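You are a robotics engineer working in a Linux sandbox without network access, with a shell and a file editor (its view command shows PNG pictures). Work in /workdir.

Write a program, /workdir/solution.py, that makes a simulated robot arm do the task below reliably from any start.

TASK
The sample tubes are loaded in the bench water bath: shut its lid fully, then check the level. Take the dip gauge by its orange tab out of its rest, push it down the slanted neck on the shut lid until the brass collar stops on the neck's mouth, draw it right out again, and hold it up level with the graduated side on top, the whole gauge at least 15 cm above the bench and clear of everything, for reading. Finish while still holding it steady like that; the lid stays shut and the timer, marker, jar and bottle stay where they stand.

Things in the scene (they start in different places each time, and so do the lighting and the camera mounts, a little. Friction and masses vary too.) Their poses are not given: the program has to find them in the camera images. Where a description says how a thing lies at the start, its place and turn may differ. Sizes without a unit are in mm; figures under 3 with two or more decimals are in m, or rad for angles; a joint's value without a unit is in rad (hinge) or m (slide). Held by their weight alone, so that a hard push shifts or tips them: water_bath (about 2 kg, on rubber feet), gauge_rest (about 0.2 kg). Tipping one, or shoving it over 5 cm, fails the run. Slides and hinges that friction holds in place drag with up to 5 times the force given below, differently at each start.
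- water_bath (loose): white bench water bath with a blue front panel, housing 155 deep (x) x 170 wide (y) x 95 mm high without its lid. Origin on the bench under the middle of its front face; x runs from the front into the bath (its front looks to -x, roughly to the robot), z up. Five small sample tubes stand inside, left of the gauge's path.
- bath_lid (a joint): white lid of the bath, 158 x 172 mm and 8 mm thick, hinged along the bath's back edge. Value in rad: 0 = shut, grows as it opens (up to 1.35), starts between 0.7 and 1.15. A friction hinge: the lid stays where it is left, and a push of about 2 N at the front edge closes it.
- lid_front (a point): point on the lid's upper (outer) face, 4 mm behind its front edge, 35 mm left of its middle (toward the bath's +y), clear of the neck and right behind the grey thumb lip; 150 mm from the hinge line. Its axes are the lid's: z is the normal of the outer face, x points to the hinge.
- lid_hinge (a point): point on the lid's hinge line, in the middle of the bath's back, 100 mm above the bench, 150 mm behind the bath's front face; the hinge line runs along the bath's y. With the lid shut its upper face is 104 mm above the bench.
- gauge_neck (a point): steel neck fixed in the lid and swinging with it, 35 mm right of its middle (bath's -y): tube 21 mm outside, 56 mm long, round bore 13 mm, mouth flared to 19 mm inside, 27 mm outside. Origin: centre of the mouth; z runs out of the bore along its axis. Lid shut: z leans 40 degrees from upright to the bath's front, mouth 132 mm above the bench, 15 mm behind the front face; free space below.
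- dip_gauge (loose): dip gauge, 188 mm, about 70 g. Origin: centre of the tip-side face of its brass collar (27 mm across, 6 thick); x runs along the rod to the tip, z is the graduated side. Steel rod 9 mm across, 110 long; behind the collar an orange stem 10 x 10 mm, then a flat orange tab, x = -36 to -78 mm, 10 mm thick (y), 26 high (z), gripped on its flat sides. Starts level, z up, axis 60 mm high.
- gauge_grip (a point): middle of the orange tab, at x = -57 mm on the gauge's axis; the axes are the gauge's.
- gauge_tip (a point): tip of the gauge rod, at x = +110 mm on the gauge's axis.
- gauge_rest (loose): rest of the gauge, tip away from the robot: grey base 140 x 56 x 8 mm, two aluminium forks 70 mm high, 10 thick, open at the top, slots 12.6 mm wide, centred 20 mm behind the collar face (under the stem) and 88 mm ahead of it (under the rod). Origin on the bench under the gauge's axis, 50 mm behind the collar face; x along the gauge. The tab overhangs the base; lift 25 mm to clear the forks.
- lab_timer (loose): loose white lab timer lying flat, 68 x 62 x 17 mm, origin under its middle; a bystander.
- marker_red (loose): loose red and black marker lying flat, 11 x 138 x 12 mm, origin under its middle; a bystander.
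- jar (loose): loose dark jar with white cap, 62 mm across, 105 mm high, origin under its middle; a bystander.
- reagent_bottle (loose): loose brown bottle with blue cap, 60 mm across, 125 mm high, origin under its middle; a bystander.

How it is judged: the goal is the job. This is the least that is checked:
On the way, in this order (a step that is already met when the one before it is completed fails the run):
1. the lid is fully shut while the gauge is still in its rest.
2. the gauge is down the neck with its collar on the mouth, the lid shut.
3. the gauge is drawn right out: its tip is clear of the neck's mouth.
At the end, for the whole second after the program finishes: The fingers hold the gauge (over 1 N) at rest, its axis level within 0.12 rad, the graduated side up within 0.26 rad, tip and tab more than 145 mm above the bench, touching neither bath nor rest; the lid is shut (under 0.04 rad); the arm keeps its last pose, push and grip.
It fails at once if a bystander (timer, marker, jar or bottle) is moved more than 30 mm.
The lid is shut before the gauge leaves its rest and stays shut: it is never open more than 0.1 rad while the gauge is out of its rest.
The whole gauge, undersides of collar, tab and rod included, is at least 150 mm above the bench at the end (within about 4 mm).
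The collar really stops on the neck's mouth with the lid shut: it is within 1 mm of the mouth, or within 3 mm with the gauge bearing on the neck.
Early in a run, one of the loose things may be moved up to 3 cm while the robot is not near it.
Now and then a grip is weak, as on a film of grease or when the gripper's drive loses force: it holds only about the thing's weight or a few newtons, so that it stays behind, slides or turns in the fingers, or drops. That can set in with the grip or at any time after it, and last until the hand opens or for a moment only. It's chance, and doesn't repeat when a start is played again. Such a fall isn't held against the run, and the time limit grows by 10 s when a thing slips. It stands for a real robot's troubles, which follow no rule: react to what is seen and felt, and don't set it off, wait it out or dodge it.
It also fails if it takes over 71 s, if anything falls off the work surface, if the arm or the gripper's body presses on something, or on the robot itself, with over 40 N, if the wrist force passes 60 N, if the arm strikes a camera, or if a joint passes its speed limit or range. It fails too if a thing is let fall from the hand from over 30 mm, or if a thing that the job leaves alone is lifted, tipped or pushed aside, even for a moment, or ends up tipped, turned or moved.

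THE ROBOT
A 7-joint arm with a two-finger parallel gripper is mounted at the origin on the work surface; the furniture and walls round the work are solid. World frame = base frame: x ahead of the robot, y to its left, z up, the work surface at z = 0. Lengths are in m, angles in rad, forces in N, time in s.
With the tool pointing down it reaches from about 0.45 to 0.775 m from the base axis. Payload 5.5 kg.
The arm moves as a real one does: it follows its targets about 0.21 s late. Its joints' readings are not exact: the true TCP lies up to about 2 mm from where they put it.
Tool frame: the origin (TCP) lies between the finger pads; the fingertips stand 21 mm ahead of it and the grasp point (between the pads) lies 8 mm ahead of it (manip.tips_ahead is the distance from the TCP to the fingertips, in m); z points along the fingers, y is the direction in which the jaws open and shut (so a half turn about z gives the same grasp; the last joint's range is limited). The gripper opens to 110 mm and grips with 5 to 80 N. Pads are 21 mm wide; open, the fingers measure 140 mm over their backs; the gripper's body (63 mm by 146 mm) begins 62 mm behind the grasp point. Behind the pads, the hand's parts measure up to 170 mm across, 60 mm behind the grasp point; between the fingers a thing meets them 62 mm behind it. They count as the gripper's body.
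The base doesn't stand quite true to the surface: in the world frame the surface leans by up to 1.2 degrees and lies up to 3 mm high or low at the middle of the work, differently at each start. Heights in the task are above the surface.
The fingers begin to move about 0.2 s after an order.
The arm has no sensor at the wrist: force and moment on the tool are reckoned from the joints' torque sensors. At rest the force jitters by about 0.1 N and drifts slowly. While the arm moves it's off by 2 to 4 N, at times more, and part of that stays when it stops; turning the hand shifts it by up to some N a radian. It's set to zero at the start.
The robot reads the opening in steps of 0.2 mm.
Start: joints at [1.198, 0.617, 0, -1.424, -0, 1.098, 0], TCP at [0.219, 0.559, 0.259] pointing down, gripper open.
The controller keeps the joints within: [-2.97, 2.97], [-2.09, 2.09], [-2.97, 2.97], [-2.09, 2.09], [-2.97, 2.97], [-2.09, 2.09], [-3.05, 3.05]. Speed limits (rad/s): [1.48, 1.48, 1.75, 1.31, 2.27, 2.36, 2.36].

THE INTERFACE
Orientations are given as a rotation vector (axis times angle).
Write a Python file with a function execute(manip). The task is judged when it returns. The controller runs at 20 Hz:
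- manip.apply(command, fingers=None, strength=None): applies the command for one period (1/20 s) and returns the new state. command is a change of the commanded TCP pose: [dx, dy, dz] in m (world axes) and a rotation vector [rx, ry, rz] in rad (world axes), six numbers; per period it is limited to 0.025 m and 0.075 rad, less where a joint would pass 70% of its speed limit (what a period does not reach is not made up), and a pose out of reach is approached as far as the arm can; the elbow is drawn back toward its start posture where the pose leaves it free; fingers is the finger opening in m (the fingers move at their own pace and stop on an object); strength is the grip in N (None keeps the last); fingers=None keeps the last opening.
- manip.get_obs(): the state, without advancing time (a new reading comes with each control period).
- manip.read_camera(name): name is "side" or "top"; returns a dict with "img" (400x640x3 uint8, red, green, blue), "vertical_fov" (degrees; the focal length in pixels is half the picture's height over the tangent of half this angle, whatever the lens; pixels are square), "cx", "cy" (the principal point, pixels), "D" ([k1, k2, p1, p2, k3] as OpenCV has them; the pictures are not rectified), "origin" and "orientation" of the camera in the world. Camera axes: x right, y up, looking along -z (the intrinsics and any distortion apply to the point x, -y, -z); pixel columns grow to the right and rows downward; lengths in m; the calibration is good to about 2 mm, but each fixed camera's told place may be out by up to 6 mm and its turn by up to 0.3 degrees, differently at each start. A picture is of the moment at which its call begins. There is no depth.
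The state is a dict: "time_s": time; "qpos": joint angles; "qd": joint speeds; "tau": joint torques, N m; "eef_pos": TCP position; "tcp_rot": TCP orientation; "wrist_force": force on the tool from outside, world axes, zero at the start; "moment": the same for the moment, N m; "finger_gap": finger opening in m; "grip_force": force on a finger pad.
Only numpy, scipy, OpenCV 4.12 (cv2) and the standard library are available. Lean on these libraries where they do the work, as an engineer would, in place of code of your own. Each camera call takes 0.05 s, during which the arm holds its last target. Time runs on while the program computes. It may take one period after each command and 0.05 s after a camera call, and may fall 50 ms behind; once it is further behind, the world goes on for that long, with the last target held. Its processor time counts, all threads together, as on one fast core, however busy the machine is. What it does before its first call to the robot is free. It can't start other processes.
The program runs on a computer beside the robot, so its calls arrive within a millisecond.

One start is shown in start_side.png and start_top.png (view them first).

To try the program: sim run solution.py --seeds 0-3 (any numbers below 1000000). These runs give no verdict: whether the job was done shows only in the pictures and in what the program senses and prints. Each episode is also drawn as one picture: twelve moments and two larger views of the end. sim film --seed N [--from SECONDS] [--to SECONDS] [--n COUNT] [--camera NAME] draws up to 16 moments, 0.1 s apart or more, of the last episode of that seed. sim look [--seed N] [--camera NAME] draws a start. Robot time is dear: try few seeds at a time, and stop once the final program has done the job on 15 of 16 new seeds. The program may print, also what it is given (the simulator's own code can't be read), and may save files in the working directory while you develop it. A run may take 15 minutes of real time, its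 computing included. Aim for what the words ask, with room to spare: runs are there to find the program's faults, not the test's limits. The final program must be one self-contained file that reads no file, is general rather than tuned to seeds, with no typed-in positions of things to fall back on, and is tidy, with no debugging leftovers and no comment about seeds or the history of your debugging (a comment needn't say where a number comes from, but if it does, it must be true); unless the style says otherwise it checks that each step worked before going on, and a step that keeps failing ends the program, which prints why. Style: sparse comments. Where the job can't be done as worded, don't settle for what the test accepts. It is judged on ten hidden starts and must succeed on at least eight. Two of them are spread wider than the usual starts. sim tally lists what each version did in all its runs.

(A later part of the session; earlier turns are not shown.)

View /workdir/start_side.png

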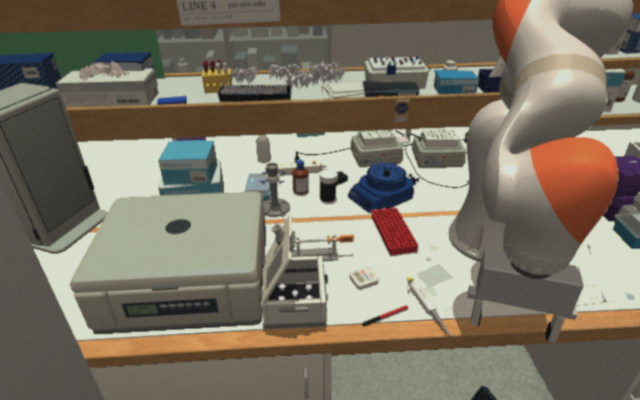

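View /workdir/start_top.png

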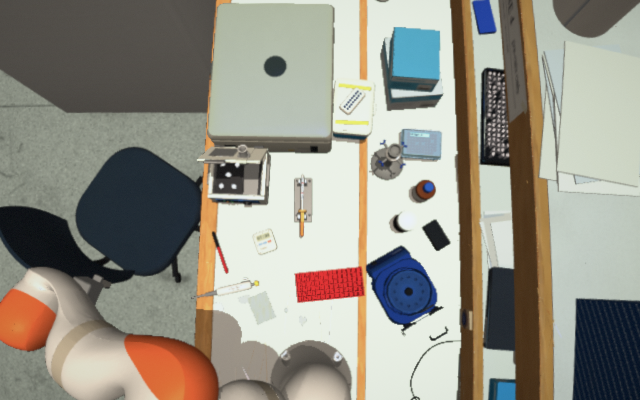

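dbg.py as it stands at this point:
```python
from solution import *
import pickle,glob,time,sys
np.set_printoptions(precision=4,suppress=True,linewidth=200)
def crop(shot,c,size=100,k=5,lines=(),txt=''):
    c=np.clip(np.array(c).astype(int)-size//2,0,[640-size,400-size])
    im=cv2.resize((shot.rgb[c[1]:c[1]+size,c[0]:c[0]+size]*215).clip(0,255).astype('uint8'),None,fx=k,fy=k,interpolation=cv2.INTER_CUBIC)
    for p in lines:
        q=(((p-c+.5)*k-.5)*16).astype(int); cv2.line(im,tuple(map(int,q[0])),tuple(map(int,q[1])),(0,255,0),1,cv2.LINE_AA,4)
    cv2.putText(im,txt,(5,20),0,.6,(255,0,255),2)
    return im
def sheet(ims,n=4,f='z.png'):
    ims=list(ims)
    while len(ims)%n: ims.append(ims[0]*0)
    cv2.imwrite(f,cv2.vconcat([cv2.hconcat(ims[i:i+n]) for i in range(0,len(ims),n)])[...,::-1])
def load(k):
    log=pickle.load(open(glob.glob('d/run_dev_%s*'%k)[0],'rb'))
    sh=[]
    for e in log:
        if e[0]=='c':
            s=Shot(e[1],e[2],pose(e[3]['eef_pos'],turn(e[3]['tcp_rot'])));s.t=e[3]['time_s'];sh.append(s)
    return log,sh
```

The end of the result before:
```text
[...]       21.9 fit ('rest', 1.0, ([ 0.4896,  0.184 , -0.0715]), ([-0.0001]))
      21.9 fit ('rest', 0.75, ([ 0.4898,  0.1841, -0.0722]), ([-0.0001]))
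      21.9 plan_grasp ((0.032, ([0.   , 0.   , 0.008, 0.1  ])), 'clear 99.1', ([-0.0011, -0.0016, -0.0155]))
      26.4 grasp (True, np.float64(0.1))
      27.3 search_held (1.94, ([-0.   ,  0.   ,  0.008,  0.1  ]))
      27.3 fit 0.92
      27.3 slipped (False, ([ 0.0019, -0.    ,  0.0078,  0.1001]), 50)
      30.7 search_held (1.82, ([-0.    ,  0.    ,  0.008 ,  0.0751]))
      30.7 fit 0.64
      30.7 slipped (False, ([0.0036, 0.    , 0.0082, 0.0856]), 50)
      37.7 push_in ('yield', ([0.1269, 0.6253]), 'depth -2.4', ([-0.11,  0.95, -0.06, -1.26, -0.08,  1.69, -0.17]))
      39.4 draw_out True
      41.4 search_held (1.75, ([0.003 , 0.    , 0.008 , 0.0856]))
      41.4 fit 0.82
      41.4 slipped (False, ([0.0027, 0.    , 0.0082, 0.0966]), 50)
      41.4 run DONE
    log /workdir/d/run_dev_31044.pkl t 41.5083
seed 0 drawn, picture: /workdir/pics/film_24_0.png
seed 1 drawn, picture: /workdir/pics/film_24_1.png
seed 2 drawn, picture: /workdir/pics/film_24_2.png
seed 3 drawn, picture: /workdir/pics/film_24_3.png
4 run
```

```bash
cd /workdir; cat > t9.py <<'E'
from dbg import *
np.set_printoptions(precision=2)
log,sh=load(sys.argv[1]);a,b,n=map(float,sys.argv[2:5]);i=0
for e in log:
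    if e[0]=='a' and a<e[3]['time_s']<b:
        o=e[3];i+=1;R=turn(o['tcp_rot']);F=o['wrist_force']
        if i%n==0: print('%.2f'%o['time_s'],(o['eef_pos']*1e3).round(1),o['qpos'],'F',F.round(1),'M',(o['moment']-np.cross(.16*R[:,2],F))@R,round(o['finger_gap']*1e3,1),round(o['grip_force'],1))
E
python3 t9.py 33885 22 26.6 3; echo; python3 t9.py 31044 2.5 18.5 8; echo;  python3 t9.py 36216 29.7 40 5
```

View /workdir/pics/film_24_1.png

```text
22.14 [ 422.6 -103.1   69.8] [-0.18  0.65 -0.09 -2.06  0.21  0.39 -0.43] F [ 3.5 -2.  -0.6] M [-0.01  0.02 -0.19] 9.8 50.0
22.29 [ 422.5 -103.1   70.4] [-0.18  0.65 -0.09 -2.06  0.21  0.39 -0.43] F [ 3.5 -1.8 -2.2] M [-0.01  0.06 -0.19] 9.8 50.0
22.44 [ 422.5 -103.1   77.4] [-0.17  0.63 -0.1  -2.06  0.21  0.41 -0.43] F [ 3.3 -2.9 -1.9] M [ 0.03  0.06 -0.2 ] 9.8 50.0
22.59 [ 422.7 -103.1   90.6] [-0.17  0.6  -0.11 -2.06  0.2   0.44 -0.42] F [ 2.1 -3.5 -1.1] M [ 0.01  0.07 -0.14] 9.8 50.0
22.74 [ 422.7 -103.1  100.4] [-0.16  0.58 -0.11 -2.06  0.2   0.46 -0.41] F [ 3.6 -3.2 -1.3] M [-0.03  0.06 -0.2 ] 9.8 50.0
22.89 [ 422.6 -103.1  103.6] [-0.16  0.57 -0.11 -2.06  0.19  0.47 -0.41] F [ 3.4 -1.4 -0.6] M [ 0.03  0.09 -0.18] 9.8 50.0
23.04 [ 422.6 -103.1  104.5] [-0.16  0.57 -0.11 -2.06  0.19  0.47 -0.41] F [ 3.1 -3.4 -0.6] M [ 0.05  0.09 -0.19] 9.8 50.0
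23.24 [ 422.5 -103.1  106.2] [-0.16  0.56 -0.11 -2.06  0.19  0.47 -0.4 ] F [ 2.4 -2.9 -2. ] M [ 0.05  0.08 -0.15] 9.8 50.0
23.39 [ 422.7 -103.   124. ] [-0.15  0.52 -0.12 -2.06  0.18  0.52 -0.39] F [ 2.4 -3.3 -4.2] M [ 0.02  0.05 -0.15] 9.8 50.0
23.54 [ 423.8 -103.   164.6] [-0.13  0.44 -0.14 -2.04  0.15  0.62 -0.37] F [ 3.9 -3.5 -2.6] M [ 0.04  0.08 -0.22] 9.8 50.0
23.69 [ 424.5 -103.   213.9] [-0.12  0.34 -0.16 -2.01  0.12  0.75 -0.34] F [ 1.7 -4.3  1.9] M [ 0.11  0.06 -0.17] 9.8 50.0
23.84 [ 424.  -103.   250.7] [-0.11  0.27 -0.16 -1.98  0.1   0.84 -0.32] F [ 3.4 -3.3  0.7] M [-0.04  0.08 -0.19] 9.8 50.0
23.99 [ 423.3 -100.1  264.9] [-0.1   0.25 -0.16 -1.96  0.08  0.89 -0.29] F [ 2.5 -4.5 -1.5] M [-0.13 -0.02 -0.2 ] 9.8 50.0
24.14 [423.8 -89.4 269.4] [-0.08  0.26 -0.15 -1.93  0.07  0.95 -0.25] F [ 3.2 -3.8 -0.7] M [-0.05 -0.08 -0.21] 9.8 50.0
24.29 [424.5 -70.2 271.6] [-0.05  0.3  -0.14 -1.88  0.05  1.04 -0.19] F [ 1.9 -5.3 -1.2] M [-0.02 -0.12 -0.15] 9.8 50.0
24.44 [424.2 -44.4 273.6] [-0.01  0.34 -0.12 -1.82  0.05  1.16 -0.12] F [ 1.8 -4.7 -1.7] M [-0.03 -0.26 -0.14] 9.8 50.0
24.59 [421.9 -14.8 275.8] [ 0.03  0.4  -0.09 -1.75  0.05  1.29 -0.05] F [ 2.7 -2.7 -1.9] M [ 0.   -0.43 -0.17] 9.8 50.0
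24.74 [417.1  16.1 278.2] [ 0.07  0.47 -0.07 -1.68  0.07  1.42  0.01] F [ 1.8 -3.2 -3.5] M [-0.05 -0.66 -0.17] 9.8 50.0
24.89 [410.4  45.4 280.6] [ 0.1   0.53 -0.04 -1.62  0.09  1.54  0.06] F [ 1.8 -2.7 -4.2] M [ 0.01 -0.79 -0.18] 9.8 50.0
25.04 [402.8  70.7 282.8] [ 0.12  0.58 -0.02 -1.57  0.12  1.64  0.11] F [ 1.4 -3.3 -4.4] M [ 0.02 -0.9  -0.18] 9.8 50.0
25.19 [395.9  89.7 284.6] [ 0.14  0.62 -0.01 -1.54  0.14  1.71  0.15] F [ 1.7 -2.4 -5.3] M [ 0.01 -1.04 -0.23] 9.8 50.0
25.34 [391.5 100.8 285.8] [ 0.15  0.65  0.01 -1.52  0.16  1.75  0.17] F [ 1.4 -2.  -5.4] M [ 0.02 -1.12 -0.23] 9.8 50.0
25.49 [390.  104.5 286.3] [ 0.15  0.66  0.01 -1.51  0.16  1.76  0.18] F [ 1.6 -3.4 -3.1] M [ 0.07 -1.08 -0.17] 9.8 50.0
25.64 [389.5 105.6 286.4] [ 0.15  0.66  0.02 -1.51  0.16  1.77  0.18] F [ 1.4 -3.6 -3.4] M [ 0.03 -1.13 -0.18] 9.8 50.0
25.79 [389.4 105.8 286.5] [ 0.14  0.66  0.02 -1.51  0.16  1.77  0.18] F [ 1.3 -3.7 -2.6] M [ 0.05 -1.11 -0.16] 9.8 50.0
25.94 [389.4 105.9 286.5] [ 0.14  0.66  0.03 -1.51  0.16  1.77  0.19] F [ 1.3 -3.8 -2.7] M [ 0.03 -1.1  -0.16] 9.8 50.0
26.09 [389.4 105.9 286.5] [ 0.14  0.66  0.03 -1.51  0.16  1.77  0.19] F [ 1.3 -3.8 -2.5] M [ 0.04 -1.11 -0.16] 9.8 50.0
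26.24 [389.4 105.9 286.5] [ 0.14  0.66  0.03 -1.51  0.16  1.77  0.19] F [ 1.3 -3.8 -2.5] M [ 0.05 -1.1  -0.15] 9.8 50.0
26.39 [389.4 105.9 286.5] [ 0.13  0.66  0.04 -1.51  0.15  1.77  0.19] F [ 1.3 -3.8 -2.5] M [ 0.04 -1.11 -0.15] 9.8 50.0

2.90 [674.   70.6 339.5] [ 0.4   0.43 -0.35 -1.97 -0.26 -0.35  0.36] F [ 0.6 -2.9 -0.1] M [-0.28  1.33 -0.11] 0.5 0.0
3.35 [676.6  67.6 340. ] [ 0.38  0.43 -0.34 -1.96 -0.27 -0.34  0.37] F [-0.1 -2.1 -1.4] M [-0.2   1.19 -0.1 ] 0.5 0.0
3.75 [669.2 120.6 340. ] [ 0.43  0.42 -0.31 -1.96 -0.25 -0.34  0.33] F [ 0.3 -2.7 -0.9] M [-0.26  1.25 -0.04] 0.5 0.0
4.15 [614.4 290.  339.9] [ 0.62  0.42 -0.22 -1.96 -0.22 -0.34  0.27] F [ 0.2 -2.2 -1.4] M [-0.21  1.22 -0.08] 0.5 0.0
4.55 [515.4 438.3 340. ] [ 0.8   0.41 -0.13 -1.97 -0.17 -0.34  0.19] F [-0.6  0.6 -0.5] M [ 0.09  1.31 -0.05] 0.5 0.0
4.95 [480.6 474.9 340. ] [ 0.86  0.4  -0.11 -1.97 -0.16 -0.34  0.17] F [-1.2 -1.6 -1.4] M [-0.03  1.18 -0.04] 0.5 0.0
5.35 [476.5 481.9 340. ] [ 0.88  0.41 -0.12 -1.97 -0.13 -0.33  0.15] F [-0.1 -1.6 -1.5] M [-0.11  1.18 -0.05] 0.5 0.0
5.75 [473.4 488.1 340. ] [ 0.91  0.41 -0.13 -1.96 -0.1  -0.33  0.14] F [ 1.3 -1.6 -0.7] M [-0.2   1.26 -0.08] 0.5 0.0
6.54 [481.2 477.3 339. ] [ 0.86  0.4  -0.1  -1.95 -0.14 -0.29  0.17] F [-1.4  0.2 -0.1] M [ 0.13  1.29 -0.  ] 0.5 0.0
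6.94 [519.4 416.3 333.7] [ 0.52  0.38  0.15 -1.91 -0.32 -0.08  0.3 ] F [-0.7 -1.8 -0.7] M [-0.01  1.1  -0.04] 0.5 0.0
7.34 [549.8 336.7 327.5] [ 0.11  0.38  0.48 -1.87 -0.33  0.17  0.26] F [ 0.2 -0.1 -1.7] M [ 0.1   0.89 -0.07] 0.5 0.0
7.74 [565.3 198.6 319.6] [-0.17  0.38  0.57 -1.78 -0.17  0.56  0.11] F [-0.6 -1.8 -2.2] M [-0.01  0.43 -0.06] 0.5 0.0
8.14 [554.1  96.6 314.3] [-0.23  0.38  0.46 -1.71 -0.12  0.84  0.06] F [ 0.  -2.  -3.3] M [-0.08  0.14 -0.04] 0.5 0.0
8.54 [548.7  72.6 313.2] [-0.21  0.38  0.39 -1.69 -0.09  0.9   0.04] F [-0.5 -1.3 -2.6] M [-0.02  0.08 -0.06] 0.5 0.0
8.94 [548.5  71.8 313.2] [-0.18  0.37  0.35 -1.69 -0.07  0.9   0.02] F [-0.1 -0.  -2.5] M [ 0.1   0.13 -0.01] 0.5 0.0
9.34 [548.5  71.8 313.2] [-0.15  0.37  0.31 -1.69 -0.05  0.9   0.  ] F [-0.3 -0.  -2.5] M [ 0.1   0.11 -0.01] 0.5 0.0
9.74 [553.5  59.  312.8] [-0.13  0.39  0.26 -1.66 -0.04  0.94 -0.01] F [-0.8 -1.2 -1. ] M [-0.02  0.12 -0.09] 0.5 0.0
10.14 [577.4  -2.3 310.8] [-0.14  0.49  0.18 -1.49 -0.07  1.12 -0.01] F [-0.2 -2.3 -1.1] M [-0.18 -0.01 -0.08] 0.5 0.0
10.54 [586. -26. 310.] [-0.13  0.54  0.13 -1.41 -0.07  1.19 -0.01] F [-0.9 -0.7 -1.2] M [-0.05 -0.14 -0.03] 0.5 0.0
10.94 [586.2 -26.8 310. ] [-0.12  0.54  0.11 -1.41 -0.06  1.19 -0.02] F [-0.7 -0.9 -1.7] M [-0.08 -0.13 -0.04] 0.5 0.0
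11.34 [586.2 -26.9 310. ] [-0.11  0.54  0.1  -1.41 -0.05  1.19 -0.03] F [-0.6 -0.9 -1.8] M [-0.08 -0.15 -0.04] 0.5 0.0
11.79 [586.4 -26.9 297.4] [-0.1   0.55  0.08 -1.43 -0.05  1.16 -0.03] F [-0.4 -2.3 -0.8] M [-0.21 -0.12 -0.1 ] 0.5 0.0
12.19 [586.2 -26.9 255.7] [-0.09  0.59  0.07 -1.47 -0.04  1.08 -0.03] F [ 0.2 -1.8 -1.9] M [-0.18 -0.03 -0.07] 0.5 0.0
12.59 [580.1 -27.  247.8] [-0.09  0.59  0.06 -1.5  -0.04  1.05 -0.04] F [ 1.1 -0.4 -2.3] M [-0.02  0.01 -0.01] 0.5 0.0
12.99 [563.2 -27.4 236.2] [-0.09  0.57  0.05 -1.57 -0.03  1.   -0.04] F [ 0.7 -1.1  2.3] M [-0.06 -0.09 -0.06] 0.5 1.7
13.39 [543.2 -27.9 213.2] [-0.08  0.56  0.04 -1.65 -0.03  0.93 -0.05] F [ 0.8 -1.7  2.1] M [-0.14  0.01 -0.05] 0.5 1.6
13.79 [527.8 -28.3 184.1] [-0.08  0.58  0.04 -1.72 -0.03  0.85 -0.05] F [-1.5 -2.1  4.4] M [-0.2   0.03 -0.07] 0.5 1.5
14.19 [520.6 -28.5 157.1] [-0.08  0.61  0.03 -1.75 -0.02  0.78 -0.06] F [-1.2 -1.9  2.9] M [-0.19  0.15 -0.07] 0.5 1.5
14.59 [518.9 -28.6 139.6] [-0.07  0.64  0.03 -1.76 -0.02  0.74 -0.06] F [-4.3 -1.1  1.7] M [-0.13 -0.13 -0.08] 0.5 1.4
14.99 [518.8 -28.6 134.5] [-0.07  0.65  0.02 -1.77 -0.02  0.73 -0.06] F [-3.9 -1.4  1. ] M [-0.17 -0.09 -0.09] 0.5 1.4
15.39 [518.8 -28.6 133. ] [-0.07  0.65  0.02 -1.77 -0.02  0.73 -0.06] F [-3.2 -2.   2. ] M [-0.22  0.03 -0.1 ] 0.5 1.4
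15.79 [518.8 -28.6 131.6] [-0.07  0.65  0.02 -1.77 -0.02  0.72 -0.06] F [-1.5 -1.9  2. ] M [-0.23  0.23 -0.09] 0.5 1.4
16.19 [518.8 -28.6 130.2] [-0.07  0.65  0.01 -1.77 -0.01  0.72 -0.06] F [-2.3 -2.5  2.2] M [-0.28  0.15 -0.13] 0.5 1.4
16.59 [518.8 -28.6 128.8] [-0.06  0.66  0.01 -1.77 -0.01  0.72 -0.07] F [-3.2 -1.8  1.7] M [-0.21  0.02 -0.1 ] 0.5 1.4
16.99 [518.8 -28.6 127.4] [-0.06  0.66  0.01 -1.77 -0.01  0.72 -0.07] F [-3.6 -1.4  1.7] M [-0.18 -0.01 -0.1 ] 0.5 1.4
17.39 [518.8 -28.6 126. ] [-0.06  0.66  0.01 -1.77 -0.01  0.71 -0.07] F [-3.7 -0.3  2.7] M [-0.1   0.07 -0.06] 0.5 1.5
17.79 [518.8 -28.6 124.6] [-0.06  0.66  0.01 -1.77 -0.01  0.71 -0.07] F [-3.1 -0.4  2.6] M [-0.1   0.1  -0.05] 0.5 1.7
18.19 [518.8 -28.6 123.3] [-0.06  0.67  0.01 -1.77 -0.01  0.71 -0.07] F [-5.9 -1.  15. ] M [-0.28  0.23 -0.1 ] 0.5 7.8

29.99 [425.9 -27.  280.3] [-0.02  0.72 -0.06 -1.42  0.02  1.81 -0.03] F [-0.6  1.9 -0.6] M [ 0.26 -1.17  0.13] 9.8 50.0
30.24 [430.2 -27.4 275.2] [-0.03  0.73 -0.06 -1.41  0.02  1.8  -0.03] F [-0.4  2.4 -0.8] M [ 0.33 -1.14  0.16] 9.8 50.0
30.49 [432.  -27.6 273. ] [-0.03  0.73 -0.05 -1.4   0.02  1.79 -0.03] F [-0.   2.8 -0.2] M [ 0.39 -1.08  0.22] 9.8 50.0
30.74 [433.2 -27.7 271.6] [-0.03  0.74 -0.04 -1.4   0.02  1.79 -0.02] F [-0.6  2.5 -0.5] M [ 0.35 -1.16  0.19] 9.8 50.0
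30.99 [434.7 -27.7 269.8] [-0.04  0.74 -0.04 -1.4   0.01  1.79 -0.02] F [-0.2  0.9  0.1] M [ 0.11 -1.12  0.06] 9.8 50.0
31.24 [436.2 -27.8 268. ] [-0.04  0.75 -0.04 -1.39  0.01  1.79 -0.02] F [-1.4  0.5  0. ] M [ 0.06 -1.28 -0.01] 9.8 50.0
31.49 [437.7 -27.9 266.2] [-0.04  0.75 -0.03 -1.39  0.01  1.79 -0.02] F [-1.4 -0.7 -0. ] M [-0.09 -1.28 -0.1 ] 9.8 50.0
31.74 [439.2 -27.7 264.5] [-0.04  0.76 -0.03 -1.38  0.01  1.79 -0.02] F [-2.5  0.4 -0. ] M [ 0.06 -1.45 -0.04] 9.8 50.0
31.99 [440.7 -27.5 263. ] [-0.04  0.76 -0.03 -1.38  0.01  1.79 -0.02] F [-2.   1.4  0. ] M [ 0.2  -1.39  0.06] 9.8 50.0
32.24 [442.2 -27.5 261.4] [-0.05  0.77 -0.02 -1.37  0.01  1.79 -0.01] F [-1.5  0.1  0.1] M [ 0.02 -1.31 -0.04] 9.8 50.0
32.49 [443.8 -27.5 259.6] [-0.05  0.77 -0.02 -1.37  0.01  1.79 -0.01] F [-2.3  1.4  0.7] M [ 0.19 -1.46  0.03] 9.8 50.0
32.74 [446.  -27.5 257.1] [-0.05  0.78 -0.02 -1.36  0.01  1.79 -0.01] F [-2.6  0.1  1.2] M [ 0.01 -1.51 -0.07] 9.8 50.0
32.99 [449.9 -27.4 252.9] [-0.05  0.79 -0.02 -1.35  0.01  1.78 -0.01] F [-1.8  0.   1.2] M [-0.   -1.43 -0.07] 9.8 50.0
33.24 [455.6 -27.5 246.4] [-0.05  0.81 -0.01 -1.33  0.01  1.78 -0.01] F [-1.9  0.8  1.1] M [ 0.1  -1.41 -0.01] 9.8 50.0
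33.49 [461.7 -27.6 239.2] [-0.05  0.84 -0.01 -1.31  0.01  1.78 -0.01] F [-2.7  1.5 -0.5] M [ 0.23 -1.48  0.05] 9.8 50.0
33.74 [467.8 -27.6 232.1] [-0.05  0.86 -0.01 -1.29  0.01  1.78 -0.01] F [-1.1  0.6  0. ] M [ 0.08 -1.24 -0.  ] 9.8 50.0
33.99 [474.  -27.7 224.8] [-0.05  0.88 -0.01 -1.26  0.01  1.78 -0.01] F [-0.1 -0.7  0.2] M [-0.11 -1.11 -0.07] 9.8 50.0
34.24 [480.2 -27.8 217.3] [-0.05  0.9  -0.01 -1.24  0.    1.78 -0.  ] F [-1.   0.   0.9] M [ 0.03 -1.31  0.02] 9.8 50.0
34.49 [486.4 -27.9 209.8] [-0.05  0.93 -0.01 -1.21  0.    1.78 -0.  ] F [-1.2 -1.1  0.4] M [-0.05 -1.3  -0.01] 9.8 50.0
34.74 [492.4 -28.  203. ] [-0.05  0.95 -0.01 -1.19  0.    1.79 -0.  ] F [-1.8 -1.4 -0.7] M [ 0.12 -1.24  0.21] 9.8 50.0
34.99 [498.6 -28.3 195.5] [-0.05  0.97 -0.01 -1.16  0.    1.79 -0.  ] F [-1.7 -1.8  1.6] M [ 0.1  -1.33  0.21] 9.8 50.0
35.24 [502.8 -28.7 190.2] [-0.05  0.99 -0.01 -1.15  0.    1.79 -0.  ] F [-2.1 -1.   1. ] M [ 0.21 -1.35  0.23] 9.8 50.0
35.49 [505.1 -28.9 187.6] [-0.06  1.   -0.   -1.14  0.    1.79 -0.  ] F [-2.4 -1.2  0.4] M [ 0.11 -1.39  0.14] 9.8 50.0
35.74 [506.3 -29.  186.5] [-0.06  1.   -0.   -1.13  0.    1.79 -0.  ] F [-2.6 -1.4  0.6] M [ 0.15 -1.42  0.16] 9.8 50.0
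35.99 [507.1 -29.  186. ] [-0.06  1.01 -0.   -1.13  0.    1.79 -0.  ] F [-2.7 -1.4  1.3] M [ 0.16 -1.42  0.19] 9.8 50.0
36.24 [507.9 -29.2 185.8] [-0.06  1.01 -0.   -1.12  0.    1.79 -0.  ] F [-3.2 -0.8  0.7] M [ 0.22 -1.47  0.19] 9.8 50.0
36.49 [508.7 -29.3 185.6] [-0.06  1.01 -0.   -1.12  0.    1.8  -0.  ] F [-5.  -1.9 -1. ] M [ 0.16 -1.16  0.16] 9.8 50.0
36.74 [509.2 -29.4 185.1] [-0.06  1.01 -0.   -1.12  0.    1.8  -0.  ] F [-4.5 -2.5 -0.8] M [ 0.12 -1.12  0.16] 9.8 50.0
36.99 [509.4 -29.4 184.3] [-0.06  1.01 -0.   -1.12  0.    1.8  -0.  ] F [-3.  -2.1  0.2] M [-0.01 -1.24  0.05] 9.8 50.0
37.24 [509.7 -29.2 183.6] [-0.06  1.02 -0.   -1.11  0.    1.8  -0.  ] F [-2.2 -2.6  0.1] M [ 0.02 -1.22  0.14] 9.8 50.0
37.49 [510.2 -29.1 182.9] [-0.06  1.02 -0.   -1.11  0.    1.8  -0.  ] F [-1.8 -2.4 -0.1] M [ 0.12 -1.15  0.22] 9.8 50.0
37.74 [510.5 -29.2 182.4] [-0.06  1.02 -0.   -1.11  0.    1.8  -0.  ] F [-4.  -2.3  4.9] M [ 0.13 -1.13  0.25] 9.8 50.0
37.99 [510.5 -29.3 182.4] [-0.06  1.02 -0.   -1.11  0.    1.8  -0.  ] F [-3.9 -0.7  5.6] M [ 0.16 -1.17  0.23] 9.8 50.0
38.24 [510.5 -29.3 182.4] [-0.06  1.02 -0.   -1.11  0.    1.8  -0.  ] F [-2.  -0.7  2. ] M [ 0.16 -1.17  0.21] 9.8 50.0
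38.49 [507.8 -29.2 185.6] [-0.06  1.01 -0.   -1.12  0.    1.8  -0.  ] F [-0.3 -0.5 -0.8] M [ 0.18 -1.15  0.19] 9.8 50.0
38.74 [498.  -28.6 197.5] [-0.06  0.97 -0.   -1.17  0.    1.79 -0.  ] F [-0.3 -0.3 -0.6] M [ 0.14 -1.14  0.18] 9.8 50.0
38.99 [482.7 -27.7 216.2] [-0.06  0.91 -0.   -1.23  0.    1.79 -0.  ] F [ 0.1 -0.8 -1.1] M [ 0.01 -1.04  0.09] 9.8 50.0
39.24 [464.7 -26.6 238. ] [-0.06  0.84 -0.   -1.3   0.    1.79 -0.  ] F [-1.5  0.9 -1. ] M [ 0.16 -1.27  0.07] 9.8 50.0
39.49 [447.3 -25.6 258.9] [-0.06  0.78 -0.   -1.35  0.    1.79 -0.  ] F [-1.5  0.8 -0.1] M [ 0.11 -1.29  0.02] 9.8 50.0
39.74 [433.8 -24.8 275.1] [-0.06  0.73 -0.   -1.4   0.    1.8  -0.  ] F [-1.2  0.6 -0.7] M [ 0.09 -1.22  0.03] 9.8 50.0
39.99 [427.3 -24.5 282.9] [-0.06  0.71 -0.   -1.42  0.    1.8  -0.  ] F [-1.3  0.7 -0.2] M [ 0.1  -1.24  0.03] 9.8 50.0
```

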